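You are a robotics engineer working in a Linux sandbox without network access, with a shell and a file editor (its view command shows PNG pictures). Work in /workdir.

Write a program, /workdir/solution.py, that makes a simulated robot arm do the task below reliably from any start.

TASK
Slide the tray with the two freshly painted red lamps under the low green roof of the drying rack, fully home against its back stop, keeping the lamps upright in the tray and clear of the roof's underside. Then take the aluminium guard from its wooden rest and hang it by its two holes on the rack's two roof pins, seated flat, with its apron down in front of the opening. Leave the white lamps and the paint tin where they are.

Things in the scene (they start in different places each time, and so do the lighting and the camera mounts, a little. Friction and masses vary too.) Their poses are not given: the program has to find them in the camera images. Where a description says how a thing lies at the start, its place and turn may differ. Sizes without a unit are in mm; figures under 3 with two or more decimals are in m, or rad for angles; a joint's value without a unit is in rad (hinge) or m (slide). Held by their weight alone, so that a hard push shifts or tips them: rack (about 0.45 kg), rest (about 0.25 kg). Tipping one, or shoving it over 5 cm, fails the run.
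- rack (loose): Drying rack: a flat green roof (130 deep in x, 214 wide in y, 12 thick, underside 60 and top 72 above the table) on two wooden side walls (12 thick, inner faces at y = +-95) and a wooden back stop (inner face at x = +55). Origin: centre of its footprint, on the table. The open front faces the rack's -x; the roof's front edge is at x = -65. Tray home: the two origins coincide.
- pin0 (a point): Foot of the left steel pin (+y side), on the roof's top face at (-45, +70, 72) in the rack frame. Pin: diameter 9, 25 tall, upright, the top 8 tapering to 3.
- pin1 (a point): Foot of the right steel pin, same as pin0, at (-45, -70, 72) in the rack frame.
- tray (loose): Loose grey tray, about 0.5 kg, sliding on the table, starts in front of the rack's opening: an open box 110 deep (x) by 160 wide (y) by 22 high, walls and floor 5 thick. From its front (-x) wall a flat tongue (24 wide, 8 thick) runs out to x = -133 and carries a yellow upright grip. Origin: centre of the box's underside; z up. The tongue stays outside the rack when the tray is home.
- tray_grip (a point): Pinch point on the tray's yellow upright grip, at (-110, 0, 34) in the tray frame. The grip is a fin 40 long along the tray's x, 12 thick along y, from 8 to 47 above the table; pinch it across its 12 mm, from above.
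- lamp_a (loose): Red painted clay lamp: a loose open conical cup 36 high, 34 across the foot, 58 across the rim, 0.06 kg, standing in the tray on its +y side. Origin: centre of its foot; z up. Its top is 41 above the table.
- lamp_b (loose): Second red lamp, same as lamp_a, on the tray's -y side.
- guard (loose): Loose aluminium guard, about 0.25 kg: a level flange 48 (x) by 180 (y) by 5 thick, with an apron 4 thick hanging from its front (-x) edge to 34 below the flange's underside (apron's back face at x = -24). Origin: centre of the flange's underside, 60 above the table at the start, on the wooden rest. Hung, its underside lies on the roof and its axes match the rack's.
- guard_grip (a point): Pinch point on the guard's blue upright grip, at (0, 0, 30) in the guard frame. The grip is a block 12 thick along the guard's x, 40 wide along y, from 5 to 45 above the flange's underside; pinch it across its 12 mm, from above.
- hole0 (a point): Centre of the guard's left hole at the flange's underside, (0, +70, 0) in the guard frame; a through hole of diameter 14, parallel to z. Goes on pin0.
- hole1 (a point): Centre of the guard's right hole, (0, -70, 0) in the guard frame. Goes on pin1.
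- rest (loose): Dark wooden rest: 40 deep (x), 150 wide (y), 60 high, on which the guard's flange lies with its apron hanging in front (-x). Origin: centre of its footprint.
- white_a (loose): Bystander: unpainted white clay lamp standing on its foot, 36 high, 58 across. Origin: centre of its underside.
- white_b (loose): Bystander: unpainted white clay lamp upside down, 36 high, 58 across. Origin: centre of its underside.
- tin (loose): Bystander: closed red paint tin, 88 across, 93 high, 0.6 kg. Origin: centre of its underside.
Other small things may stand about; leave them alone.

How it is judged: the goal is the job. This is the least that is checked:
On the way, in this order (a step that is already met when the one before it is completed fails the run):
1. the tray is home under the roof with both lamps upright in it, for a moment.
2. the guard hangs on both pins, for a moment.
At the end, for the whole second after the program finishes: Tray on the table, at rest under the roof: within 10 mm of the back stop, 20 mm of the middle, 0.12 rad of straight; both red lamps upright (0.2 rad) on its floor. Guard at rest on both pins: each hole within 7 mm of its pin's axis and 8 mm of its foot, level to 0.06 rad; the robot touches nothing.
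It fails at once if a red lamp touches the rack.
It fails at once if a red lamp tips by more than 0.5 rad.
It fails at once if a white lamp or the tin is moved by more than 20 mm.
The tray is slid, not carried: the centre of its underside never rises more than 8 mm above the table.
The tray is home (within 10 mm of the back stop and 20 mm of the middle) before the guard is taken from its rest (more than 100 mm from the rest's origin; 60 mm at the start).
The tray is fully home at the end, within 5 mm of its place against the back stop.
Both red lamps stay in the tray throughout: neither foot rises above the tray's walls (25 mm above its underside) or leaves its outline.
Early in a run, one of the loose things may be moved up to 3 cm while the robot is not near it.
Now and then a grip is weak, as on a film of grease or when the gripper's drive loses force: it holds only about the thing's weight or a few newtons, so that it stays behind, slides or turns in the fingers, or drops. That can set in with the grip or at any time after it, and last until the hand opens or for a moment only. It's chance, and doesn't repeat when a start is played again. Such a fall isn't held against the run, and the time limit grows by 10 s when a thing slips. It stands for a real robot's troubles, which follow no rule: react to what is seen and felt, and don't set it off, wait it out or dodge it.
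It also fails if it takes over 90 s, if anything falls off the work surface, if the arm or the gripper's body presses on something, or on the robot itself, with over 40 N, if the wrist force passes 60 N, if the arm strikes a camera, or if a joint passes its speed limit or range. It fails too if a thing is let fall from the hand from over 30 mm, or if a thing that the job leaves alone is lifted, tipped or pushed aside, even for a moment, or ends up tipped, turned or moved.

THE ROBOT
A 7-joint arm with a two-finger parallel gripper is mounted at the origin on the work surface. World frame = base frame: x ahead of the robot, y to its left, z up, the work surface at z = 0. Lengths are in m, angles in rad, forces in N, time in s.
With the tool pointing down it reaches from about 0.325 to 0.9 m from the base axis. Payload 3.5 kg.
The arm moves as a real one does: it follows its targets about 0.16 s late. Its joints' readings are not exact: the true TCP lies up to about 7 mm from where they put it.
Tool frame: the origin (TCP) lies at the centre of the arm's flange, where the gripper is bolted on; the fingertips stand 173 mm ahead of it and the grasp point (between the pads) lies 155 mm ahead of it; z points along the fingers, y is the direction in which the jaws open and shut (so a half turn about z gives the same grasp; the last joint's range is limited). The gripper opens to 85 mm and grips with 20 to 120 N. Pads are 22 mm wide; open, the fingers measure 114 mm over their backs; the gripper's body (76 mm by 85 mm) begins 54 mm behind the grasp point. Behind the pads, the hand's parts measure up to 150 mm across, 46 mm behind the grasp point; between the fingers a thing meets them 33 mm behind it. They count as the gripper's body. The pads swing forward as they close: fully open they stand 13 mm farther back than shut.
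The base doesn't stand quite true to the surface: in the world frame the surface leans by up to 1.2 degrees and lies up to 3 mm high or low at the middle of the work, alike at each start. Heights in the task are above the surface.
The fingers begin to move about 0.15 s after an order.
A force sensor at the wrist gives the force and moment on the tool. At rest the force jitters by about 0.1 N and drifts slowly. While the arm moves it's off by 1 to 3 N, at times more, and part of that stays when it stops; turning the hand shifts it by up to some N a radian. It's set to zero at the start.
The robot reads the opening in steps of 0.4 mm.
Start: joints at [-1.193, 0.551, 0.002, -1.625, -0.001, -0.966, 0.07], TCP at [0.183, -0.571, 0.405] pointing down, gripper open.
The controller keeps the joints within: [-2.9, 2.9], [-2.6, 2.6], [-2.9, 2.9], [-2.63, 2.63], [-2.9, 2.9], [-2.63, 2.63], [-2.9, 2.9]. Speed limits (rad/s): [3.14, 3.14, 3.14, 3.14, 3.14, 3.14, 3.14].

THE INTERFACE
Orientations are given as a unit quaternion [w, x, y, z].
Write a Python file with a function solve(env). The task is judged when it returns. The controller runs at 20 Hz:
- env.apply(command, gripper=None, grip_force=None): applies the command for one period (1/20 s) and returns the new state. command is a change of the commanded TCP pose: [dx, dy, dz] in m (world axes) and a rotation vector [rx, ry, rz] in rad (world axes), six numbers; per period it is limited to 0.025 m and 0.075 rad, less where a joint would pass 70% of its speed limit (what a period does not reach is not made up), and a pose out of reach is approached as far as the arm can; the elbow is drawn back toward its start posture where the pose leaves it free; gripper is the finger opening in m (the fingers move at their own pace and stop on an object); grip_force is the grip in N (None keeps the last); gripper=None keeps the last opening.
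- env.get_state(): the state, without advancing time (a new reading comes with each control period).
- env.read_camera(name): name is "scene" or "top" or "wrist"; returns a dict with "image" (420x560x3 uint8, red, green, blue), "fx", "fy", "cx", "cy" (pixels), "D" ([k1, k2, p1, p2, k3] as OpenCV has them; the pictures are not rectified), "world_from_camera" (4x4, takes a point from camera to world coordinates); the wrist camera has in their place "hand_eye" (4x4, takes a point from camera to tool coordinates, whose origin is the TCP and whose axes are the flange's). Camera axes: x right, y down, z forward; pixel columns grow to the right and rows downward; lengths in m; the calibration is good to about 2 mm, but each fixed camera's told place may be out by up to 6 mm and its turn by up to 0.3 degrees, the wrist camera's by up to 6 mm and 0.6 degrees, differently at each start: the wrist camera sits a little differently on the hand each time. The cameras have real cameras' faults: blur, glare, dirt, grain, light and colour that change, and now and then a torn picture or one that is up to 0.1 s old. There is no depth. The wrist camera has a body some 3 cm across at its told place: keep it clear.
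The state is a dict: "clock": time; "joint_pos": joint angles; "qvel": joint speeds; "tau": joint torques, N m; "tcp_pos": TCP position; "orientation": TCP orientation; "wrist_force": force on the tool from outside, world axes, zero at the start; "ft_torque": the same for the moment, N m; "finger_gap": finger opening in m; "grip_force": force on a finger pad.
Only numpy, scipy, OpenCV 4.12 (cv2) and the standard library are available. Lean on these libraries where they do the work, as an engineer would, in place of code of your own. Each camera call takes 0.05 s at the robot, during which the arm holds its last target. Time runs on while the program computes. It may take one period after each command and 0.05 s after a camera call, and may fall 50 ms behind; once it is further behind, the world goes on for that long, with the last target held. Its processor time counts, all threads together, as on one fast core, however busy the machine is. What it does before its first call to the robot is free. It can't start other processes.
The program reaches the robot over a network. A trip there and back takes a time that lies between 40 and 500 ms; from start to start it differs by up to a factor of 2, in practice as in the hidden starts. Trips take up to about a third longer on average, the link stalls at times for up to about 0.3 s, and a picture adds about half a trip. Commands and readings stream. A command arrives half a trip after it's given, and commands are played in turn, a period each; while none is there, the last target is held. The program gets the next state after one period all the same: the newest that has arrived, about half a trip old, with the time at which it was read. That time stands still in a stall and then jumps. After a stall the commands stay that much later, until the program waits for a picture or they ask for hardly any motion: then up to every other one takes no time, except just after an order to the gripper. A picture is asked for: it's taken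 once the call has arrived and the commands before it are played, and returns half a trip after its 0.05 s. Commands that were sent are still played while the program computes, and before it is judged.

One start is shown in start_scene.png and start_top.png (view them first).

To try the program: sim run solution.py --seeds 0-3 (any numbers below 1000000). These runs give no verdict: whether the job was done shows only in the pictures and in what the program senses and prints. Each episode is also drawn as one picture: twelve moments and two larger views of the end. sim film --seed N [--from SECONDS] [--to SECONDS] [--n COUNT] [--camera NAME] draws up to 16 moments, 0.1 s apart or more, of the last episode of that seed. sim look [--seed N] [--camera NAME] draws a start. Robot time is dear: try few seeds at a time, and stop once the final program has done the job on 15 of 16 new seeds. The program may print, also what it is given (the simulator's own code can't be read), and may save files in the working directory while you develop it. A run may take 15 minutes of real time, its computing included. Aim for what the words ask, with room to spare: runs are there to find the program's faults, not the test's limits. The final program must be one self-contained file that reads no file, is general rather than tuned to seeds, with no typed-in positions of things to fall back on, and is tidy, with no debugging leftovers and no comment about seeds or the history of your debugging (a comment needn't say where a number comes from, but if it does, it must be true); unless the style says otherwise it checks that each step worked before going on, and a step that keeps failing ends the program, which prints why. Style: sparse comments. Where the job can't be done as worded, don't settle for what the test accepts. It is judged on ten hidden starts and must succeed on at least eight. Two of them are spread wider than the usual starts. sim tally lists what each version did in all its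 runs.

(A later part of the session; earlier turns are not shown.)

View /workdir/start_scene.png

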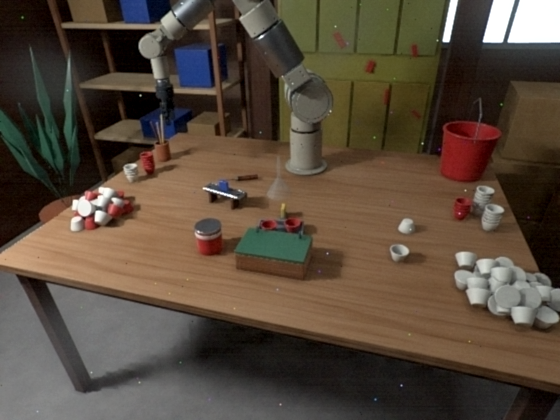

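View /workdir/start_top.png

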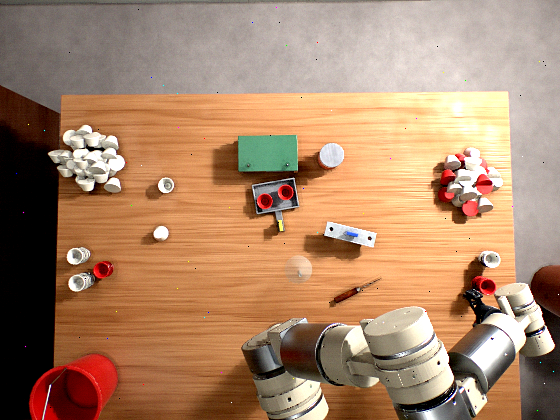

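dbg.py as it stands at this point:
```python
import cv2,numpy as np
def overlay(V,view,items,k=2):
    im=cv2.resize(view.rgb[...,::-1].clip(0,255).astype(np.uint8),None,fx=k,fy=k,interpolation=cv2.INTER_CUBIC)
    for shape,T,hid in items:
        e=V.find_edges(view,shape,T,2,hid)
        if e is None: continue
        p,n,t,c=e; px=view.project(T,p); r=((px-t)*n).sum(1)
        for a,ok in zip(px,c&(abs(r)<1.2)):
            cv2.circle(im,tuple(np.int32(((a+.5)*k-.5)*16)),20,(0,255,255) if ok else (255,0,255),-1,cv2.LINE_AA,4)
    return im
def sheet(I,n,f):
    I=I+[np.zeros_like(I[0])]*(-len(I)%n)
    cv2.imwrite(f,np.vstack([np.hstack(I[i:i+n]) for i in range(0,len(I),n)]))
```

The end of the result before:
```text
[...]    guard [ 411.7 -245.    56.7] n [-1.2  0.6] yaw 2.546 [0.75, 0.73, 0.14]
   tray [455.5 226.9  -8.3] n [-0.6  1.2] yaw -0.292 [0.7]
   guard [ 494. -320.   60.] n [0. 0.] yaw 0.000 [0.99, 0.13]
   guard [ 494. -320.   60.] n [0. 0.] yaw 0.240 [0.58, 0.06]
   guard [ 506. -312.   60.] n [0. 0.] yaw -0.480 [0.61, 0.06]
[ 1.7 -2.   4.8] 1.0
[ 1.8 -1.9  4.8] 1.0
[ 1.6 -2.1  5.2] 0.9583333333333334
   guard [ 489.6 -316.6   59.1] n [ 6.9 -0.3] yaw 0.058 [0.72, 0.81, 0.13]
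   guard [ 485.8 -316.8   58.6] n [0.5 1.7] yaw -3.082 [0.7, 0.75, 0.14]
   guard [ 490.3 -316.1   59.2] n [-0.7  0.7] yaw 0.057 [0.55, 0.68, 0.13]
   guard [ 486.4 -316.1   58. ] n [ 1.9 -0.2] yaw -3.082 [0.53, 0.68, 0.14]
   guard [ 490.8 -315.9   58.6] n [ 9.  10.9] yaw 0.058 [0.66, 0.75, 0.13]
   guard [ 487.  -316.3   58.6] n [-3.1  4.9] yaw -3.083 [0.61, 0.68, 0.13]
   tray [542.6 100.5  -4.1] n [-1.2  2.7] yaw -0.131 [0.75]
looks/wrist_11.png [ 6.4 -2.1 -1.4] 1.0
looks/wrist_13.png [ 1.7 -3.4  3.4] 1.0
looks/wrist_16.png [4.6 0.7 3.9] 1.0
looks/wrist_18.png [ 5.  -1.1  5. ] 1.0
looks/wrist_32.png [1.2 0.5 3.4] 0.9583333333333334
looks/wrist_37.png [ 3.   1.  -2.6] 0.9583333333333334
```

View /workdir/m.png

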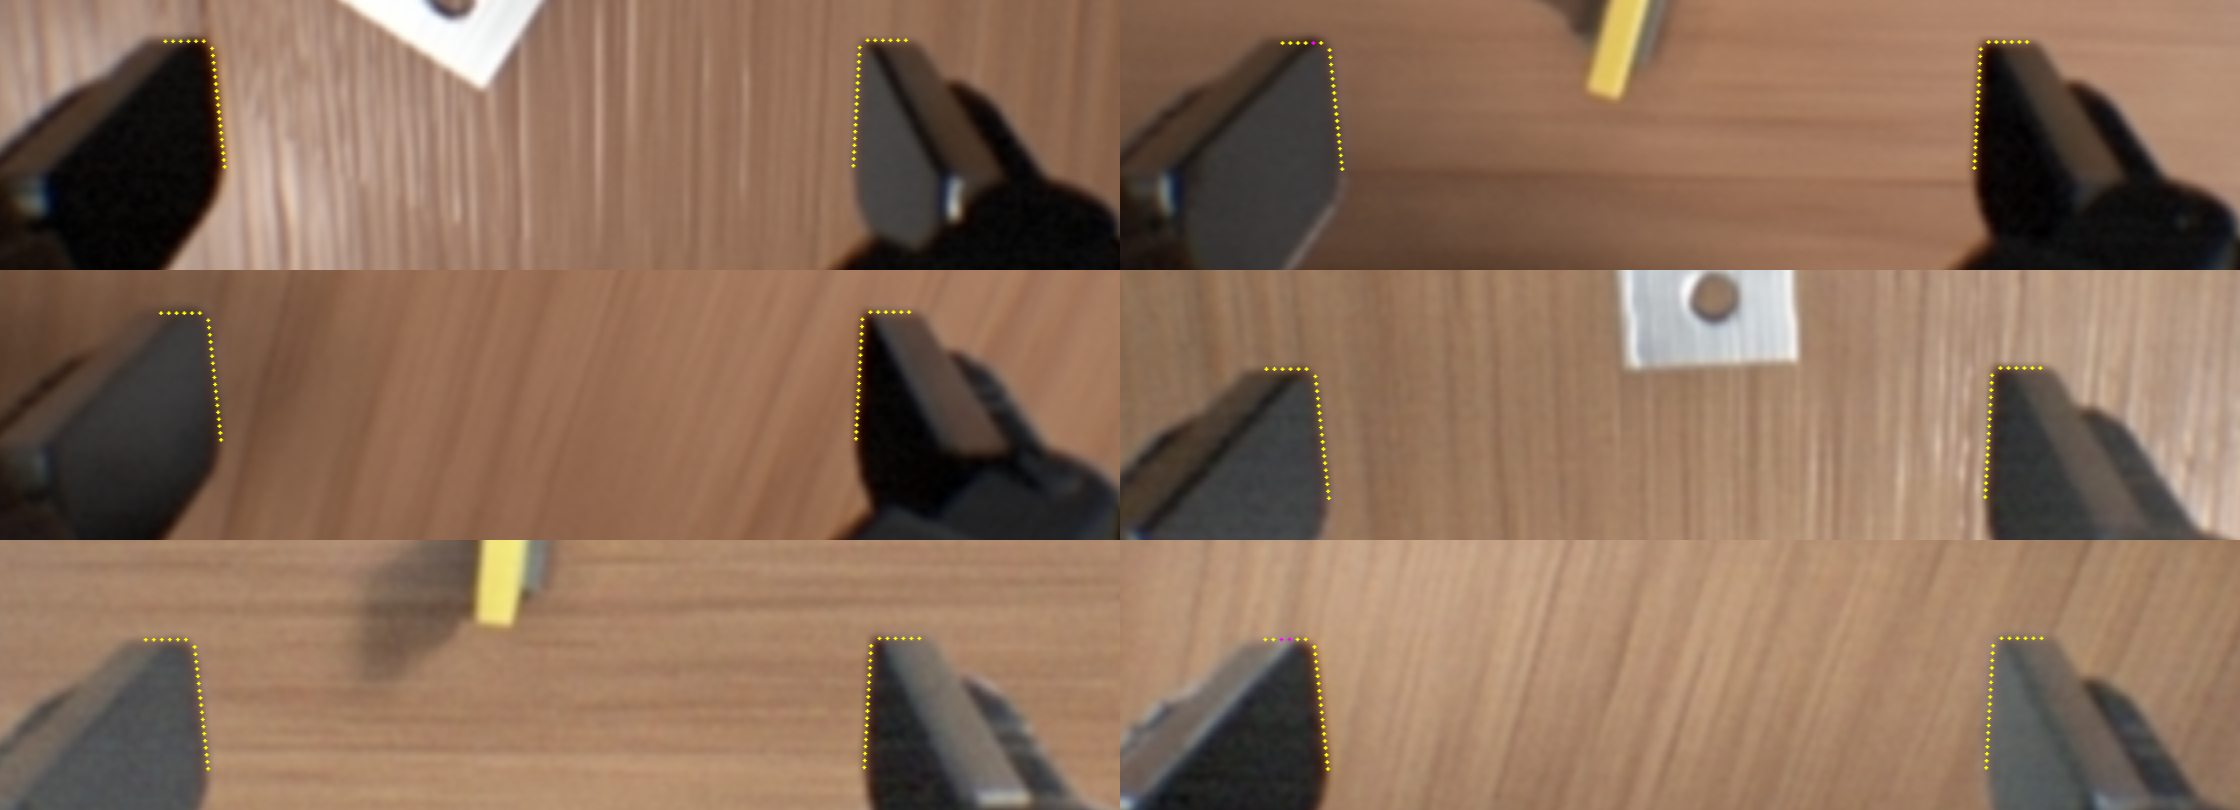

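```bash
cd /workdir; cat > task.py <<'E'


# ---------------------------------------------------------------- robot

PERIOD = 0.05
DOWN = pose(rotvec=(np.pi, 0, 0))
GRASP_DEPTH = 155
TRAVEL_HEIGHT = 0.39


class Failure(Exception):
    """The job cannot go on."""


class Setback(Exception):
    """This attempt at a step went wrong; the step may be tried again."""


def twist_of(hand):
    """The hand's turn away from pointing its x axis outward from the base."""
    return (yaw_of(hand) - np.arctan2(hand[1, 3], hand[0, 3]) + np.pi) % (2 * np.pi) - np.pi


class Robot:
    def __init__(self, env):
        self.env, self.state = env, env.get_state()
        self.target = self.hand
        self.hand_eye = None

    @property
    def hand(self):
        turn = Rotation.from_quat(self.state["orientation"], scalar_first=True)
        return pose(self.state["tcp_pos"], turn.as_rotvec())

    @property
    def force(self):
        return np.array(self.state["wrist_force"])

    @property
    def holding(self):
        return 8 * MM < self.state["finger_gap"] < 16 * MM

    def command(self, goal, opening=None, grip_force=None):
        change = np.r_[goal[:3, 3] - self.target[:3, 3], rotvec_of(goal @ inv(self.target))]
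        self.state, self.target = self.env.apply(change, opening, grip_force), goal

    def settle(self):
        """Waits for the arm to stop, and returns the wrist force at rest."""
        recent = []
        for _ in range(25):
            self.command(self.target)
            if not recent or self.state["clock"] > recent[-1]["clock"]:
                recent.append(self.state)
            if len(recent) > 4 and np.ptp([s["tcp_pos"] for s in recent[-3:]], axis=0).max() < 0.4 * MM:
                break
        return np.mean([s["wrist_force"] for s in recent[-2:]], axis=0)

    def move(self, goal, speed=0.35, opening=None, stop=None):
        """Smooth straight move at a mean `speed`. Returns False if `stop()` cut it short."""
        start = self.target
        bearing = np.arctan2(goal[1, 3], goal[0, 3]) - np.arctan2(start[1, 3], start[0, 3])
        turn = np.array([0, 0, twist_of(goal) - twist_of(start) + bearing])
        tilt = rotvec_of(goal @ inv(pose(rotvec=turn) @ start))
        shift = goal[:3, 3] - start[:3, 3]
        distance = np.linalg.norm(shift)
        duration = max(distance / speed, np.linalg.norm(turn + tilt) / 0.9, np.sqrt(distance / 0.25), 0.2)
        for s in (1 - np.cos(np.linspace(0, np.pi, int(duration / PERIOD) + 2)[1:])) / 2:
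            waypoint = pose(rotvec=s * tilt) @ pose(rotvec=s * turn) @ start
            waypoint[:3, 3] = start[:3, 3] + s * shift
            self.command(waypoint, opening)
            if stop and stop():
                return False
        return True

    def rise_to(self, height, speed=0.25):
        if self.target[2, 3] < height:
            self.move(pose((0, 0, height - self.target[2, 3])) @ self.target, speed)

    def pinch(self, grip_force):
        for _ in range(40):
            self.command(self.target, 0.0, grip_force)
            if self.state["grip_force"] > 0.6 * grip_force or self.state["finger_gap"] < 4 * MM:
                break
        return self.holding

    def release(self, opening=32 * MM):
        for _ in range(30):
            self.command(self.target, opening)
            if self.state["finger_gap"] > opening - 2 * MM:
                break

    def shoot(self, name):
        shot = self.env.read_camera(name)
        self.state = self.env.get_state()
        return shot

    def fixed_view(self, name):
        shot = self.shoot(name)
        return View(shot, shot["world_from_camera"])

    def wrist_view(self, in_contact=False):
        shot = self.shoot("wrist")
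        hand = self.hand
        if not in_contact:
            self.target = hand
        return View(shot, hand @ self.hand_eye, [(hand, hand_boxes(self.state["finger_gap"]))])

    def calibrate(self):
        for _ in range(4):
            self.hand_eye, agreement = place_camera(self.shoot("wrist"))
            if agreement > 0.75:
                return
        raise Failure("the wrist camera does not see the fingertips")

    def observe(self, what, measure, least, in_contact=False):
        """Takes wrist pictures until `measure(view)` gives a result that agrees well enough with one."""
        self.settle()
        for _ in range(3):
            result, agreement = measure(self.wrist_view(in_contact))
            if agreement >= least:
                return result
        raise Setback(f"{what} is not where it should be seen")


# ---------------------------------------------------------------- the job

TRAY_GRASP = offset(-110, 0, 34 + GRASP_DEPTH) @ DOWN
TRAY_STRIDE = 30 * MM
ROOF, PIN_HEIGHT, REST_HEIGHT = 72, 25, 60
HUNG = offset(-45, 0, ROOF)
CARRY_HEIGHT = 146

# How far a fit may move from its start: along x, y, z (m) and about them (rad).
ON_TABLE = (0.02, 0.02, 0.01, 0.004, 0.004, 0.2)
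ON_KNOWN_PLANE = (0.01, 0.01, 0.3 * MM, 0.001, 0.001, 0.1)


def planar(T):
    """x, y (m) and yaw of a pose."""
    return np.array([T[0, 3], T[1, 3], yaw_of(T)])


def flat(x, y, yaw):
    return pose((x, y, 0), (0, 0, yaw))


class Job:
    def __init__(self, env):
        self.robot = Robot(env)
        self.rack = self.tray = self.guard = self.rack_in_scene = None

    def run(self):
        self.robot.calibrate()
        self.attempt("finding the rack", self.survey)
        self.attempt("sliding the tray home", self.stow_tray)
        self.attempt("hanging the guard", self.hang_guard)

    def attempt(self, name, step):
        for _ in range(4):
            try:
                return step()
            except Setback as setback:
                reason = setback
                print(f"{self.robot.state['clock']:.1f} s, {name}: {reason}")
        raise Failure(f"{name} keeps failing: {reason}")

    def search_table(self, what, shape, height, least):
        """Rough pose of a shape anywhere within reach, from the two fixed cameras."""
        views = [self.robot.fixed_view(name) for name in ("top", "scene")]
        found, score = search(views, shape, offset(550, 0, height), 0.5, np.pi / 2, 5 * MM)
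        if score < least:
            raise Setback(f"the fixed cameras do not show the {what}")
        return found

    def survey(self):
        self.rack = self.search_table("rack", RACK, 0, 0.2)

    # The tray

    def inspect_tray(self):
        """Measures rack and tray in one picture; returns the tray's x, y and yaw in the rack."""
        def measure(view):
            rack, _ = search([view], RACK, self.rack, 45 * MM, 0.3)
            rack, rack_agreement = fit(view, RACK, rack, ON_TABLE)
            view.hidden_by.append((rack, RACK.boxes))
            if self.tray is None:
                tray, _ = search([view], TRAY, rack @ offset(-165), 90 * MM, 0.8)
            else:
                tray, _ = search([view], TRAY, self.tray, 40 * MM, 0.25)
            tray, tray_agreement = fit(view, TRAY, rack @ flat(*planar(inv(rack) @ tray)), ON_KNOWN_PLANE)
            return (rack, tray), min(rack_agreement, tray_agreement)

        self.robot.move(self.rack @ offset(-175, 0, 400) @ DOWN, opening=70 * MM)
        self.rack_in_scene = self.see_rack_from_afar()
        self.rack, self.tray = self.robot.observe("the rack or the tray", measure, 0.45)
        return planar(inv(self.rack) @ self.tray)

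    def see_rack_from_afar(self):
        view = self.robot.fixed_view("scene")
        found, _ = search([view], RACK, self.rack, 50 * MM, 0.2, 4 * MM)
        return fit(view, RACK, found, ON_KNOWN_PLANE, reaches=(4, 3, 2))[0]

    def rack_has_moved(self):
        def shifted():
            x, y, yaw = planar(inv(self.rack_in_scene) @ self.see_rack_from_afar())
            return np.hypot(x, y) > 6 * MM or abs(yaw) > 0.06

        return shifted() and shifted()

    def stow_tray(self):
        x, y, yaw = self.inspect_tray()
        for _ in range(2):
            if x > -2.5 * MM and abs(y) < 14 * MM and abs(yaw) < 0.08:
                break
            try:
                self.grasp_tray()
                self.slide_tray()
            finally:
                self.robot.release()
                self.robot.rise_to(self.rack[2, 3] + 0.26)
            x, y, yaw = self.inspect_tray()
        if x < -2.5 * MM or abs(y) > 14 * MM or abs(yaw) > 0.08:
            raise Setback(f"the tray stands {-x / MM:.0f} mm short, {y / MM:.0f} mm aside, turned {yaw:.2f} rad")
        print(f"tray home: {x / MM:.1f} mm along, {y / MM:.1f} mm across, turned {yaw:.3f} rad")

    def grasp_tray(self):
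        def measure(view):
            view.hidden_by.append((self.rack, RACK.boxes))
            tray, _ = search([view], TRAY, self.tray, 40 * MM, 0.15)
            sigma = (0.01, 0.01, 1.5 * MM, 0.001, 0.001, 0.1)
            return fit(view, TRAY, tray, sigma)

        robot = self.robot
        robot.move(self.tray @ offset(-20, 0, 70) @ TRAY_GRASP, 0.2, opening=32 * MM)
        self.tray = robot.observe("the tray", measure, 0.45)
        self.close_on("tray", self.tray @ TRAY_GRASP, 50)

    def close_on(self, what, grasp, grip_force):
        robot, free = self.robot, self.robot.force
        robot.move(grasp @ offset(z=-42), 0.12)
        reached = robot.move(grasp, 0.05, stop=lambda: np.linalg.norm(robot.force - free) > 10)
        self.free_force = robot.settle()
        if not reached or np.linalg.norm(self.free_force - free) > 8:
            robot.move(robot.target @ offset(z=-30), 0.1)
            raise Setback(f"the fingers met something on the way to the {what}")
        if not robot.pinch(grip_force):
            raise Setback(f"the fingers missed the {what}'s grip")

    def slide_tray(self):
        """Slides the tray home in short strides, checking after each that it has come along."""
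        robot = self.robot
        in_hand = first_in_hand = inv(robot.hand) @ self.tray

        def measure(view):
            rack = self.rack
            if planar(inv(rack) @ robot.hand @ in_hand)[0] > -50 * MM:
                rack, agreement = fit(view, RACK, rack, (3 * MM, 0.1 * MM, 0.1 * MM, 1e-4, 1e-4, 0.01))
                rack = rack if agreement > 0.6 else self.rack
            view.hidden_by.append((rack, RACK.boxes))
            tray, agreement = fit(view, TRAY, robot.hand @ in_hand, (3 * MM, 3 * MM, 0.3 * MM, 0.002, 0.002, 0.03))
            return (rack, tray), agreement

        for _ in range(14):
            self.tray = robot.hand @ in_hand
            self.rack, self.tray = robot.observe("the held tray", measure, 0.4, in_contact=True)
            in_hand = inv(robot.hand) @ self.tray
            slip = planar(inv(TRAY_GRASP) @ inv(in_hand) @ first_in_hand @ TRAY_GRASP)
            now = planar(inv(self.rack) @ self.tray)
            if not robot.holding or np.hypot(*slip[:2]) > 7 * MM:
                raise Setback("the tray slipped in the fingers")
            if now[0] < -105 * MM and self.rack_has_moved():
                raise Setback("the rack has moved")

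            goal, last = next_stride(now)
            press = np.clip((robot.force[2] - self.free_force[2] - 1) * 0.15, -0.8, 0.8)
            change = self.rack @ offset(z=press) @ flat(*goal) @ inv(flat(*now)) @ inv(self.rack)
            if not robot.move(change @ robot.target, 0.012 if last else 0.045,
                              stop=lambda: np.linalg.norm(robot.force - self.free_force) > 25):
                raise Setback("the tray ran into something")
            if last:
                robot.settle()
                self.tray = robot.hand @ in_hand
                return
        raise Setback("the tray does not follow the hand")

    # The guard

    def find_guard(self):
        robot = self.robot
        guess = self.search_table("guard", GUARD_GRIP, REST_HEIGHT, 0.08)
        guess = pose(guess[:3, 3] + [0, 0, self.rack[2, 3]])

        def measure(view):
            found, _ = search([view], GUARD, guess, 50 * MM, np.pi / 2)
            facing, flipped = (fit(view, GUARD, found @ turn, ON_TABLE) for turn in (offset(), offset(-4, yaw=np.pi)))
            return flipped if flipped[1] > facing[1] + 0.1 else facing

        robot.rise_to(TRAVEL_HEIGHT)
        robot.move(guess @ offset(0, 0, 330, -np.pi / 2) @ DOWN, opening=60 * MM)
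        self.guard = robot.observe("the guard", measure, 0.5)

    def hang_guard(self):
        robot = self.robot
        self.find_guard()
        grasp = min((offset(0, 0, 30 + GRASP_DEPTH, turn) @ DOWN for turn in (np.pi / 2, -np.pi / 2)),
                    key=lambda g: max(abs(twist_of(T @ g)) for T in (self.guard, self.rack @ HUNG)))
        try:
            robot.move(self.guard @ offset(z=70) @ grasp, 0.2, opening=34 * MM)
            self.guard = robot.observe("the guard", lambda view: fit(view, GUARD, self.guard, ON_TABLE), 0.5)
            self.close_on("guard", self.guard @ grasp, 50)
            self.in_hand = inv(robot.hand) @ self.guard
            self.carry_guard()
            self.lower_guard()
        finally:
            robot.release()
            robot.move(robot.target @ offset(z=-45), 0.1)
        self.inspect_guard()

    def watch_guard(self, rack_sigma=None):
        """Measures the guard in the hand and, if asked, the rack in the same picture."""
        def measure(view):
            sigma = (1 * MM, 4 * MM, 2 * MM, 0.03, 0.005, 0.02)
            guard, agreement = fit(view, GUARD, self.robot.hand @ self.in_hand, sigma)
            if rack_sigma is None:
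                return (guard, self.rack), agreement
            rack, rack_agreement = fit(view, RACK, self.rack, rack_sigma, [(guard, GUARD.boxes)], (12, 8, 5, 3, 2))
            return (guard, rack), min(agreement, rack_agreement)

        self.guard, self.rack = self.robot.observe("the held guard", measure, 0.45)
        self.in_hand = inv(self.robot.hand) @ self.guard

    def bring_guard(self, goal, speed):
        if not self.robot.move(goal @ inv(self.in_hand), speed, stop=lambda: not self.robot.holding):
            raise Setback("the guard slipped out of the fingers")

    def carry_guard(self):
        self.bring_guard(self.guard @ offset(z=10), 0.04)
        self.watch_guard()
        x, y, yaw = planar(inv(self.rack) @ self.guard)
        self.bring_guard(self.rack @ offset(x / MM, y / MM, CARRY_HEIGHT, yaw), 0.1)
        self.bring_guard(self.rack @ offset(0, 0, CARRY_HEIGHT), 0.18)
        self.watch_guard(ON_TABLE)

    def lower_guard(self):
        robot = self.robot
        self.bring_guard(self.rack @ HUNG @ offset(-2, 0, CARRY_HEIGHT - ROOF), 0.08)
        self.bring_guard(self.rack @ HUNG @ offset(-0.5, 0, PIN_HEIGHT + 5), 0.06)
        self.watch_guard((2 * MM, 2 * MM, 0.3 * MM, 0.001, 0.001, 0.01))
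        free = robot.force[2]
        self.bring_guard(self.rack @ HUNG @ offset(z=PIN_HEIGHT + 3), 0.02)
        for height, speed, limit in ((14, 0.012, 5), (3, 0.02, 5), (-3, 0.004, 2.5)):
            goal = self.rack @ HUNG @ offset(z=height) @ inv(self.in_hand)
            if not robot.move(goal, speed, stop=lambda: robot.force[2] - free > limit):
                break
        robot.settle()
        self.guard = robot.hand @ self.in_hand
        height = (inv(self.rack @ HUNG) @ self.guard)[2, 3] / MM
        if height > 6:
            raise Setback(f"the guard stopped {height:.0f} mm above the roof")

    def inspect_guard(self):
        def measure(view):
            guard, guard_agreement = fit(view, GUARD, self.rack @ HUNG, (4 * MM, 4 * MM, 4 * MM, 0.03, 0.03, 0.05))
            rack, rack_agreement = fit(view, RACK, self.rack, ON_TABLE, [(guard, GUARD.boxes)])
            return (guard, rack), min(guard_agreement, rack_agreement)

        robot = self.robot
        camera_above = self.rack @ offset(0, 0, 330, yaw_of(inv(self.rack) @ robot.target)) @ DOWN @ offset(-45)
        robot.move(camera_above, 0.2, opening=85 * MM)
        self.guard, self.rack = robot.observe("the hung guard", measure, 0.45)
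        holes = np.array([[0, 70, 0], [0, -70, 0]]) * MM
        error = (transform(inv(self.rack @ HUNG) @ self.guard, holes) - holes) / MM
        if np.linalg.norm(error[:, :2], axis=1).max() > 5 or error[:, 2].max() > 6:
            raise Setback("the guard is not seated on both pins")
        print(f"guard hung: holes {np.round(error, 1).tolist()} mm from the pins' feet")


def next_stride(now):
    """The tray's next x, y and yaw in the rack frame, and whether that is the push onto the back stop."""
    x, y, yaw = now
    if x > -12 * MM:
        return np.array([1.5 * MM, 0, 0]), True
    if x < -118 * MM and (abs(y) > 8 * MM or abs(yaw) > 0.04):
        goal = np.array([-130 * MM, np.clip(y, -4 * MM, 4 * MM), 0])
    else:
        goal = np.array([min(x + TRAY_STRIDE, -7 * MM), y / 2, 0])
        return goal, False
    swing = np.linalg.norm((goal - now) * [1, 1, 0.11])
    x, y, yaw = now + (goal - now) * min(1, TRAY_STRIDE / swing)
    clear_of_walls = -(75 + 55 * np.cos(yaw) + 80 * abs(np.sin(yaw))) * MM
    return np.array([min(x, clear_of_walls), y, yaw]), False


def solve(env):
    try:
        Job(env).run()
    except Failure as failure:
        print("stopped:", failure)
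E
cat > wrap.py <<'E'

# ---- dev wrapper
import pickle, time
LOG=[]; PICS=[]; FITS=[]
class _Env:
    def __init__(s,e): s.e=e
    def get_state(s): return s.e.get_state()
    def apply(s,c,g=None,f=None):
        st=s.e.apply(c,g,f); LOG.append((np.array(c),g,st)); return st
    def read_camera(s,n):
        c=s.e.read_camera(n); PICS.append(dict(c,name=n,state=s.e.get_state())); return c
_fit=fit
def fit(view,shape,start,sigma,hidden_by=(),reaches=(8,5,3,2)):
    T,q=_fit(view,shape,start,sigma,hidden_by,reaches)
    n=[k for k in('RACK','TRAY','GUARD','PAD_TIPS') if globals()[k] is shape][0]
    FITS.append(dict(pic=len(PICS)-1,shape=n,start=start,T=T,q=q,sigma=sigma,cam=view.camera,hid=list(view.hidden_by),hid2=list(hidden_by),reaches=reaches))
    return T,q
_solve=solve
def solve(env):
    try: _solve(_Env(env))
    finally:
        print('end',env.get_state()['clock'])
        f='data/r_%d.pkl'%(abs(PICS[1]['world_from_camera'][:3,3].sum())*1e5%1e5); print(f)
        pickle.dump((PICS,LOG,FITS),open(f,'wb'))
E
cat > mk.sh <<'E'
cat vision.py task.py > solution.py; cat solution.py wrap.py $1 > dev.py
E
cat > show.py <<'E'
import sys,pickle,solution as V,numpy as np,cv2
from dbg import *
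np.set_printoptions(precision=1,suppress=True,linewidth=200)
P,L,F=pickle.load(open(sys.argv[1],'rb'))
sel=[int(a) for a in sys.argv[2:]]
I=[]
for i,c in enumerate(P):
    fs=[f for f in F if f['pic']==i and f['shape']!='PAD_TIPS']
    s=c['state']
    for f in fs:
        T=f['T']; d=V.inv(f['start'])@T
        if not sel or i in sel: print(i,c['name'][0],'%.1f'%s['clock'],f['shape'],T[:3,3]*1e3,T[:2,2]*1e3,'%.3f'%V.yaw_of(T),'q %.2f'%f['q'],'d',d[:3,3]*1e3,V.rotvec_of(d)*1e3,'F',s['wrist_force'],'gap %.1f'%(s['finger_gap']*1e3))
    if fs and c['name']=='wrist' and (not sel or i in sel):
        v=V.View(c,fs[0]['cam'],fs[0]['hid'][:1])
        im=overlay(V,v,[(getattr(V,f['shape']),f['T'],f['hid'][1:]+f['hid2']) for f in fs],2)
        im=im[:640,100:1020] if sel else cv2.resize(im[:640,100:1020],None,fx=.5,fy=.5,interpolation=cv2.INTER_AREA)
        cv2.putText(im,str(i),(5,25),0,.8,(255,255,255),2); I.append(im)
sheet(I,2 if sel else 4,'m.png')
E
sh mk.sh; sim run dev.py --seeds 6
```

```text
seed 6: ran (50.38 s, 0.79 s of it while the program computed)
  peaks (forces smoothed over 0.04 s; joint_speed as a share of its limit): {'wrist_N': 18.86, 'joint_speed': 0.3}
  printed:
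    10.4 s, sliding the tray home: the rack has moved
    tray home: -2.5 mm along, 0.4 mm across, turned 0.002 rad
    guard hung: holes [[0.9, -0.8, -2.1], [1.7, -0.8, 0.4]] mm from the pins' feet
    end 48.9333
    data/r_9303.pkl
seed 6 drawn, picture: /workdir/pics/film_4_6.png
1 run
```

View /workdir/pics/film_4_6.png

```bash
cd /workdir; python3 show.py data/r_9303.pkl
```

View /workdir/m.png

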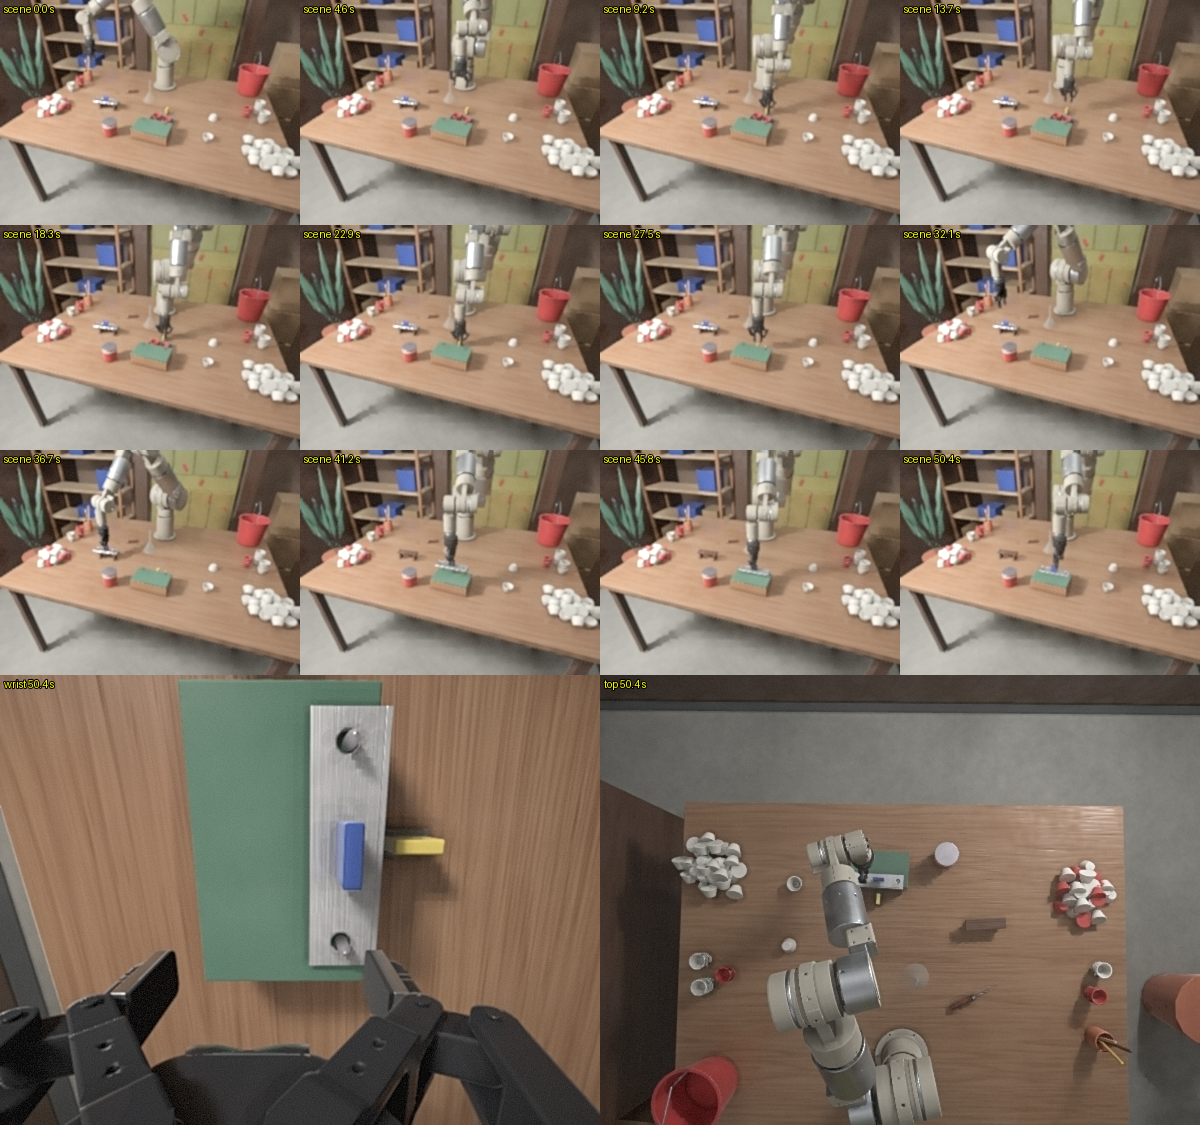

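```text
3 s 3.5 RACK [691.9  84.3  -0. ] [-0.1  0. ] -0.056 q 0.84 d [ 1.9 -0.5 -0. ] [ 0.  -0.1 31.1] F [-2.6 -0.7 -0.5] gap 70.1
4 w 4.1 RACK [692.7  81.9  -5.9] [-0.2 -0. ] -0.060 q 1.00 d [ 0.2 -0.6 -5.9] [  0.1  -0.2 -22.9] F [-3.  -0.8  0.1] gap 70.1
4 w 4.1 TRAY [543.4 101.   -5.7] [-0.1 -0.1] -0.130 q 0.92 d [ 0.6 -0.7  0.2] [ 0.   0.  24.5] F [-3.  -0.8  0.1] gap 70.1
5 w 6.0 TRAY [543.5 101.4  -5.2] [-0.2 -0.2] -0.131 q 0.58 d [2.  3.3 0.5] [ 0.1 -0.  48.3] F [-2.8 -0.3  0. ] gap 31.9
6 w 8.8 TRAY [544.6 101.3  -4.7] [ 0.  -0.8] -0.127 q 0.82 d [1.2 0.1 0.5] [0.6 0.4 4.5] F [-3.2  0.8  6.3] gap 11.3
7 s 9.1 RACK [685.4  83.2  -5.9] [-0.3 -0.1] -0.051 q 1.00 d [ 0.9 -2.7 -0. ] [ 0.  -0.1  9.2] F [-3.   0.8  6.2] gap 11.3
8 s 9.4 RACK [685.4  83.4  -5.9] [-0.3 -0.1] -0.055 q 1.00 d [ 0.9 -2.4 -0. ] [ 0.1 -0.1  5.5] F [-3.1  0.7  6.1] gap 11.3
9 s 11.6 RACK [685.4  83.3  -5.9] [-0.3 -0.1] -0.053 q 0.99 d [ 0.9 -2.5 -0. ] [ 0.  -0.1  7.5] F [-2.5 -1.2  0.5] gap 70.1
10 w 12.2 RACK [692.8  81.5  -5.4] [-0.4 -0.1] -0.058 q 1.00 d [-2.4 -0.5  0.5] [ 0.  -0.2  2.3] F [-3.2 -0.5  0. ] gap 70.1
10 w 12.2 TRAY [543.5 100.5  -5.3] [-0.3 -0.1] -0.129 q 0.93 d [1.1 1.9 0.2] [-0.   0.  48.1] F [-3.2 -0.5  0. ] gap 70.1
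11 w 14.1 TRAY [542.9 101.3  -5.2] [-0.4 -0.2] -0.130 q 0.60 d [-0.4 -1.8  0.1] [ 0.1 -0.  -0.9] F [-2.8 -0.5  0.1] gap 31.9
12 w 16.9 TRAY [544.6 101.2  -4.8] [-0.2 -0.7] -0.126 q 0.77 d [1.7 0.2 0.4] [0.7 0.5 4.5] F [-3.   0.9  5.8] gap 11.3
13 s 17.3 RACK [686.1  83.4  -5.4] [-0.5 -0.1] -0.050 q 0.99 d [ 1.4 -2.  -0. ] [ 0.  -0.1  8.1] F [-2.9  1.2  5.6] gap 11.3
14 w 18.6 TRAY [563.1  92.2  -4.3] [ 0.4 -1.4] -0.063 q 0.69 d [ 0.  -0.6  0.1] [ 0.5  0.1 -4.6] F [-3.9 -1.6 -2.5] gap 11.3
15 s 18.9 RACK [686.1  83.5  -5.5] [-0.5 -0.1] -0.055 q 1.00 d [ 1.5 -2.  -0. ] [ 0.  -0.1  3.3] F [-3.6 -1.7 -3.2] gap 11.3
16 w 20.6 TRAY [591.9  88.4  -4.1] [ 3.2 -0.6] -0.057 q 0.64 d [-0.1  0.2  0.3] [0.4 0.1 0.4] F [-10.6   1.4  16.1] gap 11.3
17 w 22.0 TRAY [621.9  85.4  -3.6] [ 2.3 -0.4] -0.060 q 0.63 d [ 0.  -0.1  0. ] [ 0.4 -0.1 -0.8] F [-8.1 -0.5  8.4] gap 11.3
18 w 23.5 RACK [692.7  81.5  -5.4] [-0.4 -0.1] -0.053 q 0.60 d [-0.1 -0.  -0. ] [-0.  -0.   4.7] F [-7.  -1.9  5.8] gap 11.3
18 w 23.5 TRAY [652.4  83.7  -3.2] [ 1.5 -0.9] -0.058 q 0.60 d [ 0.1 -0.1 -0. ] [0.3 0.  0.2] F [-7.  -1.9  5.8] gap 11.3
19 w 24.9 RACK [692.1  81.5  -5.4] [-0.4 -0.1] -0.060 q 0.83 d [-0.6  0.   0. ] [-0.  -0.  -6.7] F [-5.  -1.  -2.1] gap 11.3
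19 w 24.9 TRAY [682.   83.1  -2.6] [ 0.7 -2.2] -0.055 q 0.76 d [-0.5 -0.3 -0. ] [ 0.1 -0.1 -2.7] F [-5.  -1.  -2.1] gap 11.3
20 s 28.5 RACK [688.7  85.3  -5.4] [-0.5 -0.1] -0.070 q 0.96 d [ 0.6 -0.2 -0. ] [  0.1  -0.1 -10. ] F [-3.2 -0.4  0.8] gap 70.1
21 w 29.1 RACK [694.3  81.   -5.1] [-0.5 -0.1] -0.060 q 0.96 d [-2.8 -0.7  0.3] [ 0.  -0.1 -0.4] F [-2.9 -0.5 -0.6] gap 70.1
21 w 29.1 TRAY [691.9  81.5  -5.1] [-0.5 -0.1] -0.059 q 0.81 d [ 0.9  0.2 -0. ] [-0.  -0.   1.3] F [-2.9 -0.5 -0.6] gap 70.1
24 w 32.6 GUARD [ 490.2 -317.9   58.1] [-0.9  0.3] 0.057 q 0.84 d [ 0.  -2.9  3.2] [-0.4 -0.9 -6. ] F [ 0.6 -0.2 -0. ] gap 59.9
24 w 32.6 GUARD [ 486.4 -318.    58.9] [-0.5 -0. ] -3.086 q 0.70 d [-0.2  2.7  4. ] [ 0.   0.5 -7. ] F [ 0.6 -0.2 -0. ] gap 59.9
25 w 34.1 GUARD [ 490.3 -317.7   59. ] [-2.3  0.6] 0.058 q 0.84 d [0.1 0.2 0.9] [-0.3 -1.3  1.4] F [ 0.7 -0.2  0.5] gap 34.1
26 w 37.3 GUARD [ 489.9 -317.8   68.4] [-3.8 16.9] 0.062 q 0.89 d [-0.2 -0.2 -0.3] [-16.8  -1.1   3.7] F [ 0.7 -0.4 -2.6] gap 11.3
27 w 41.6 GUARD [694.1  80.8 140.8] [0.5 6.9] -0.062 q 0.84 d [ 0.1 -0.1 -0.2] [-6.7  0.  -1.7] F [ 0.5 -0.8 -2.4] gap 11.3
27 w 41.6 RACK [692.6  80.   -3.5] [-0.8 -0.1] -0.055 q 0.98 d [-1.6 -1.   1.6] [-0.  -0.3  5. ] F [ 0.5 -0.8 -2.4] gap 11.3
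28 w 43.8 GUARD [647.3  82.6  98.5] [-0.9  4. ] -0.057 q 0.72 d [-0.   0.   0.2] [-4.2  0.1 -1.7] F [ 1.1 -0.5 -1.7] gap 11.3
28 w 43.8 RACK [693.2  80.5  -3.4] [-0.8  0. ] -0.053 q 0.95 d [0.5 0.5 0. ] [-0.1 -0.   2.4] F [ 1.1 -0.5 -1.7] gap 11.3
29 w 48.9 GUARD [649.1  82.1  69.3] [-1.6 17.8] -0.049 q 0.79 d [ 0.9 -0.7  0.8] [-17.7  -1.7   3.9] F [ 0.9 -0.6 -0.2] gap 84.9
29 w 48.9 RACK [692.8  80.5  -1.8] [-0.8  0.1] -0.055 q 1.00 d [-0.4  0.   1.6] [-0.  -0.  -1.8] F [ 0.9 -0.6 -0.2] gap 84.9
```

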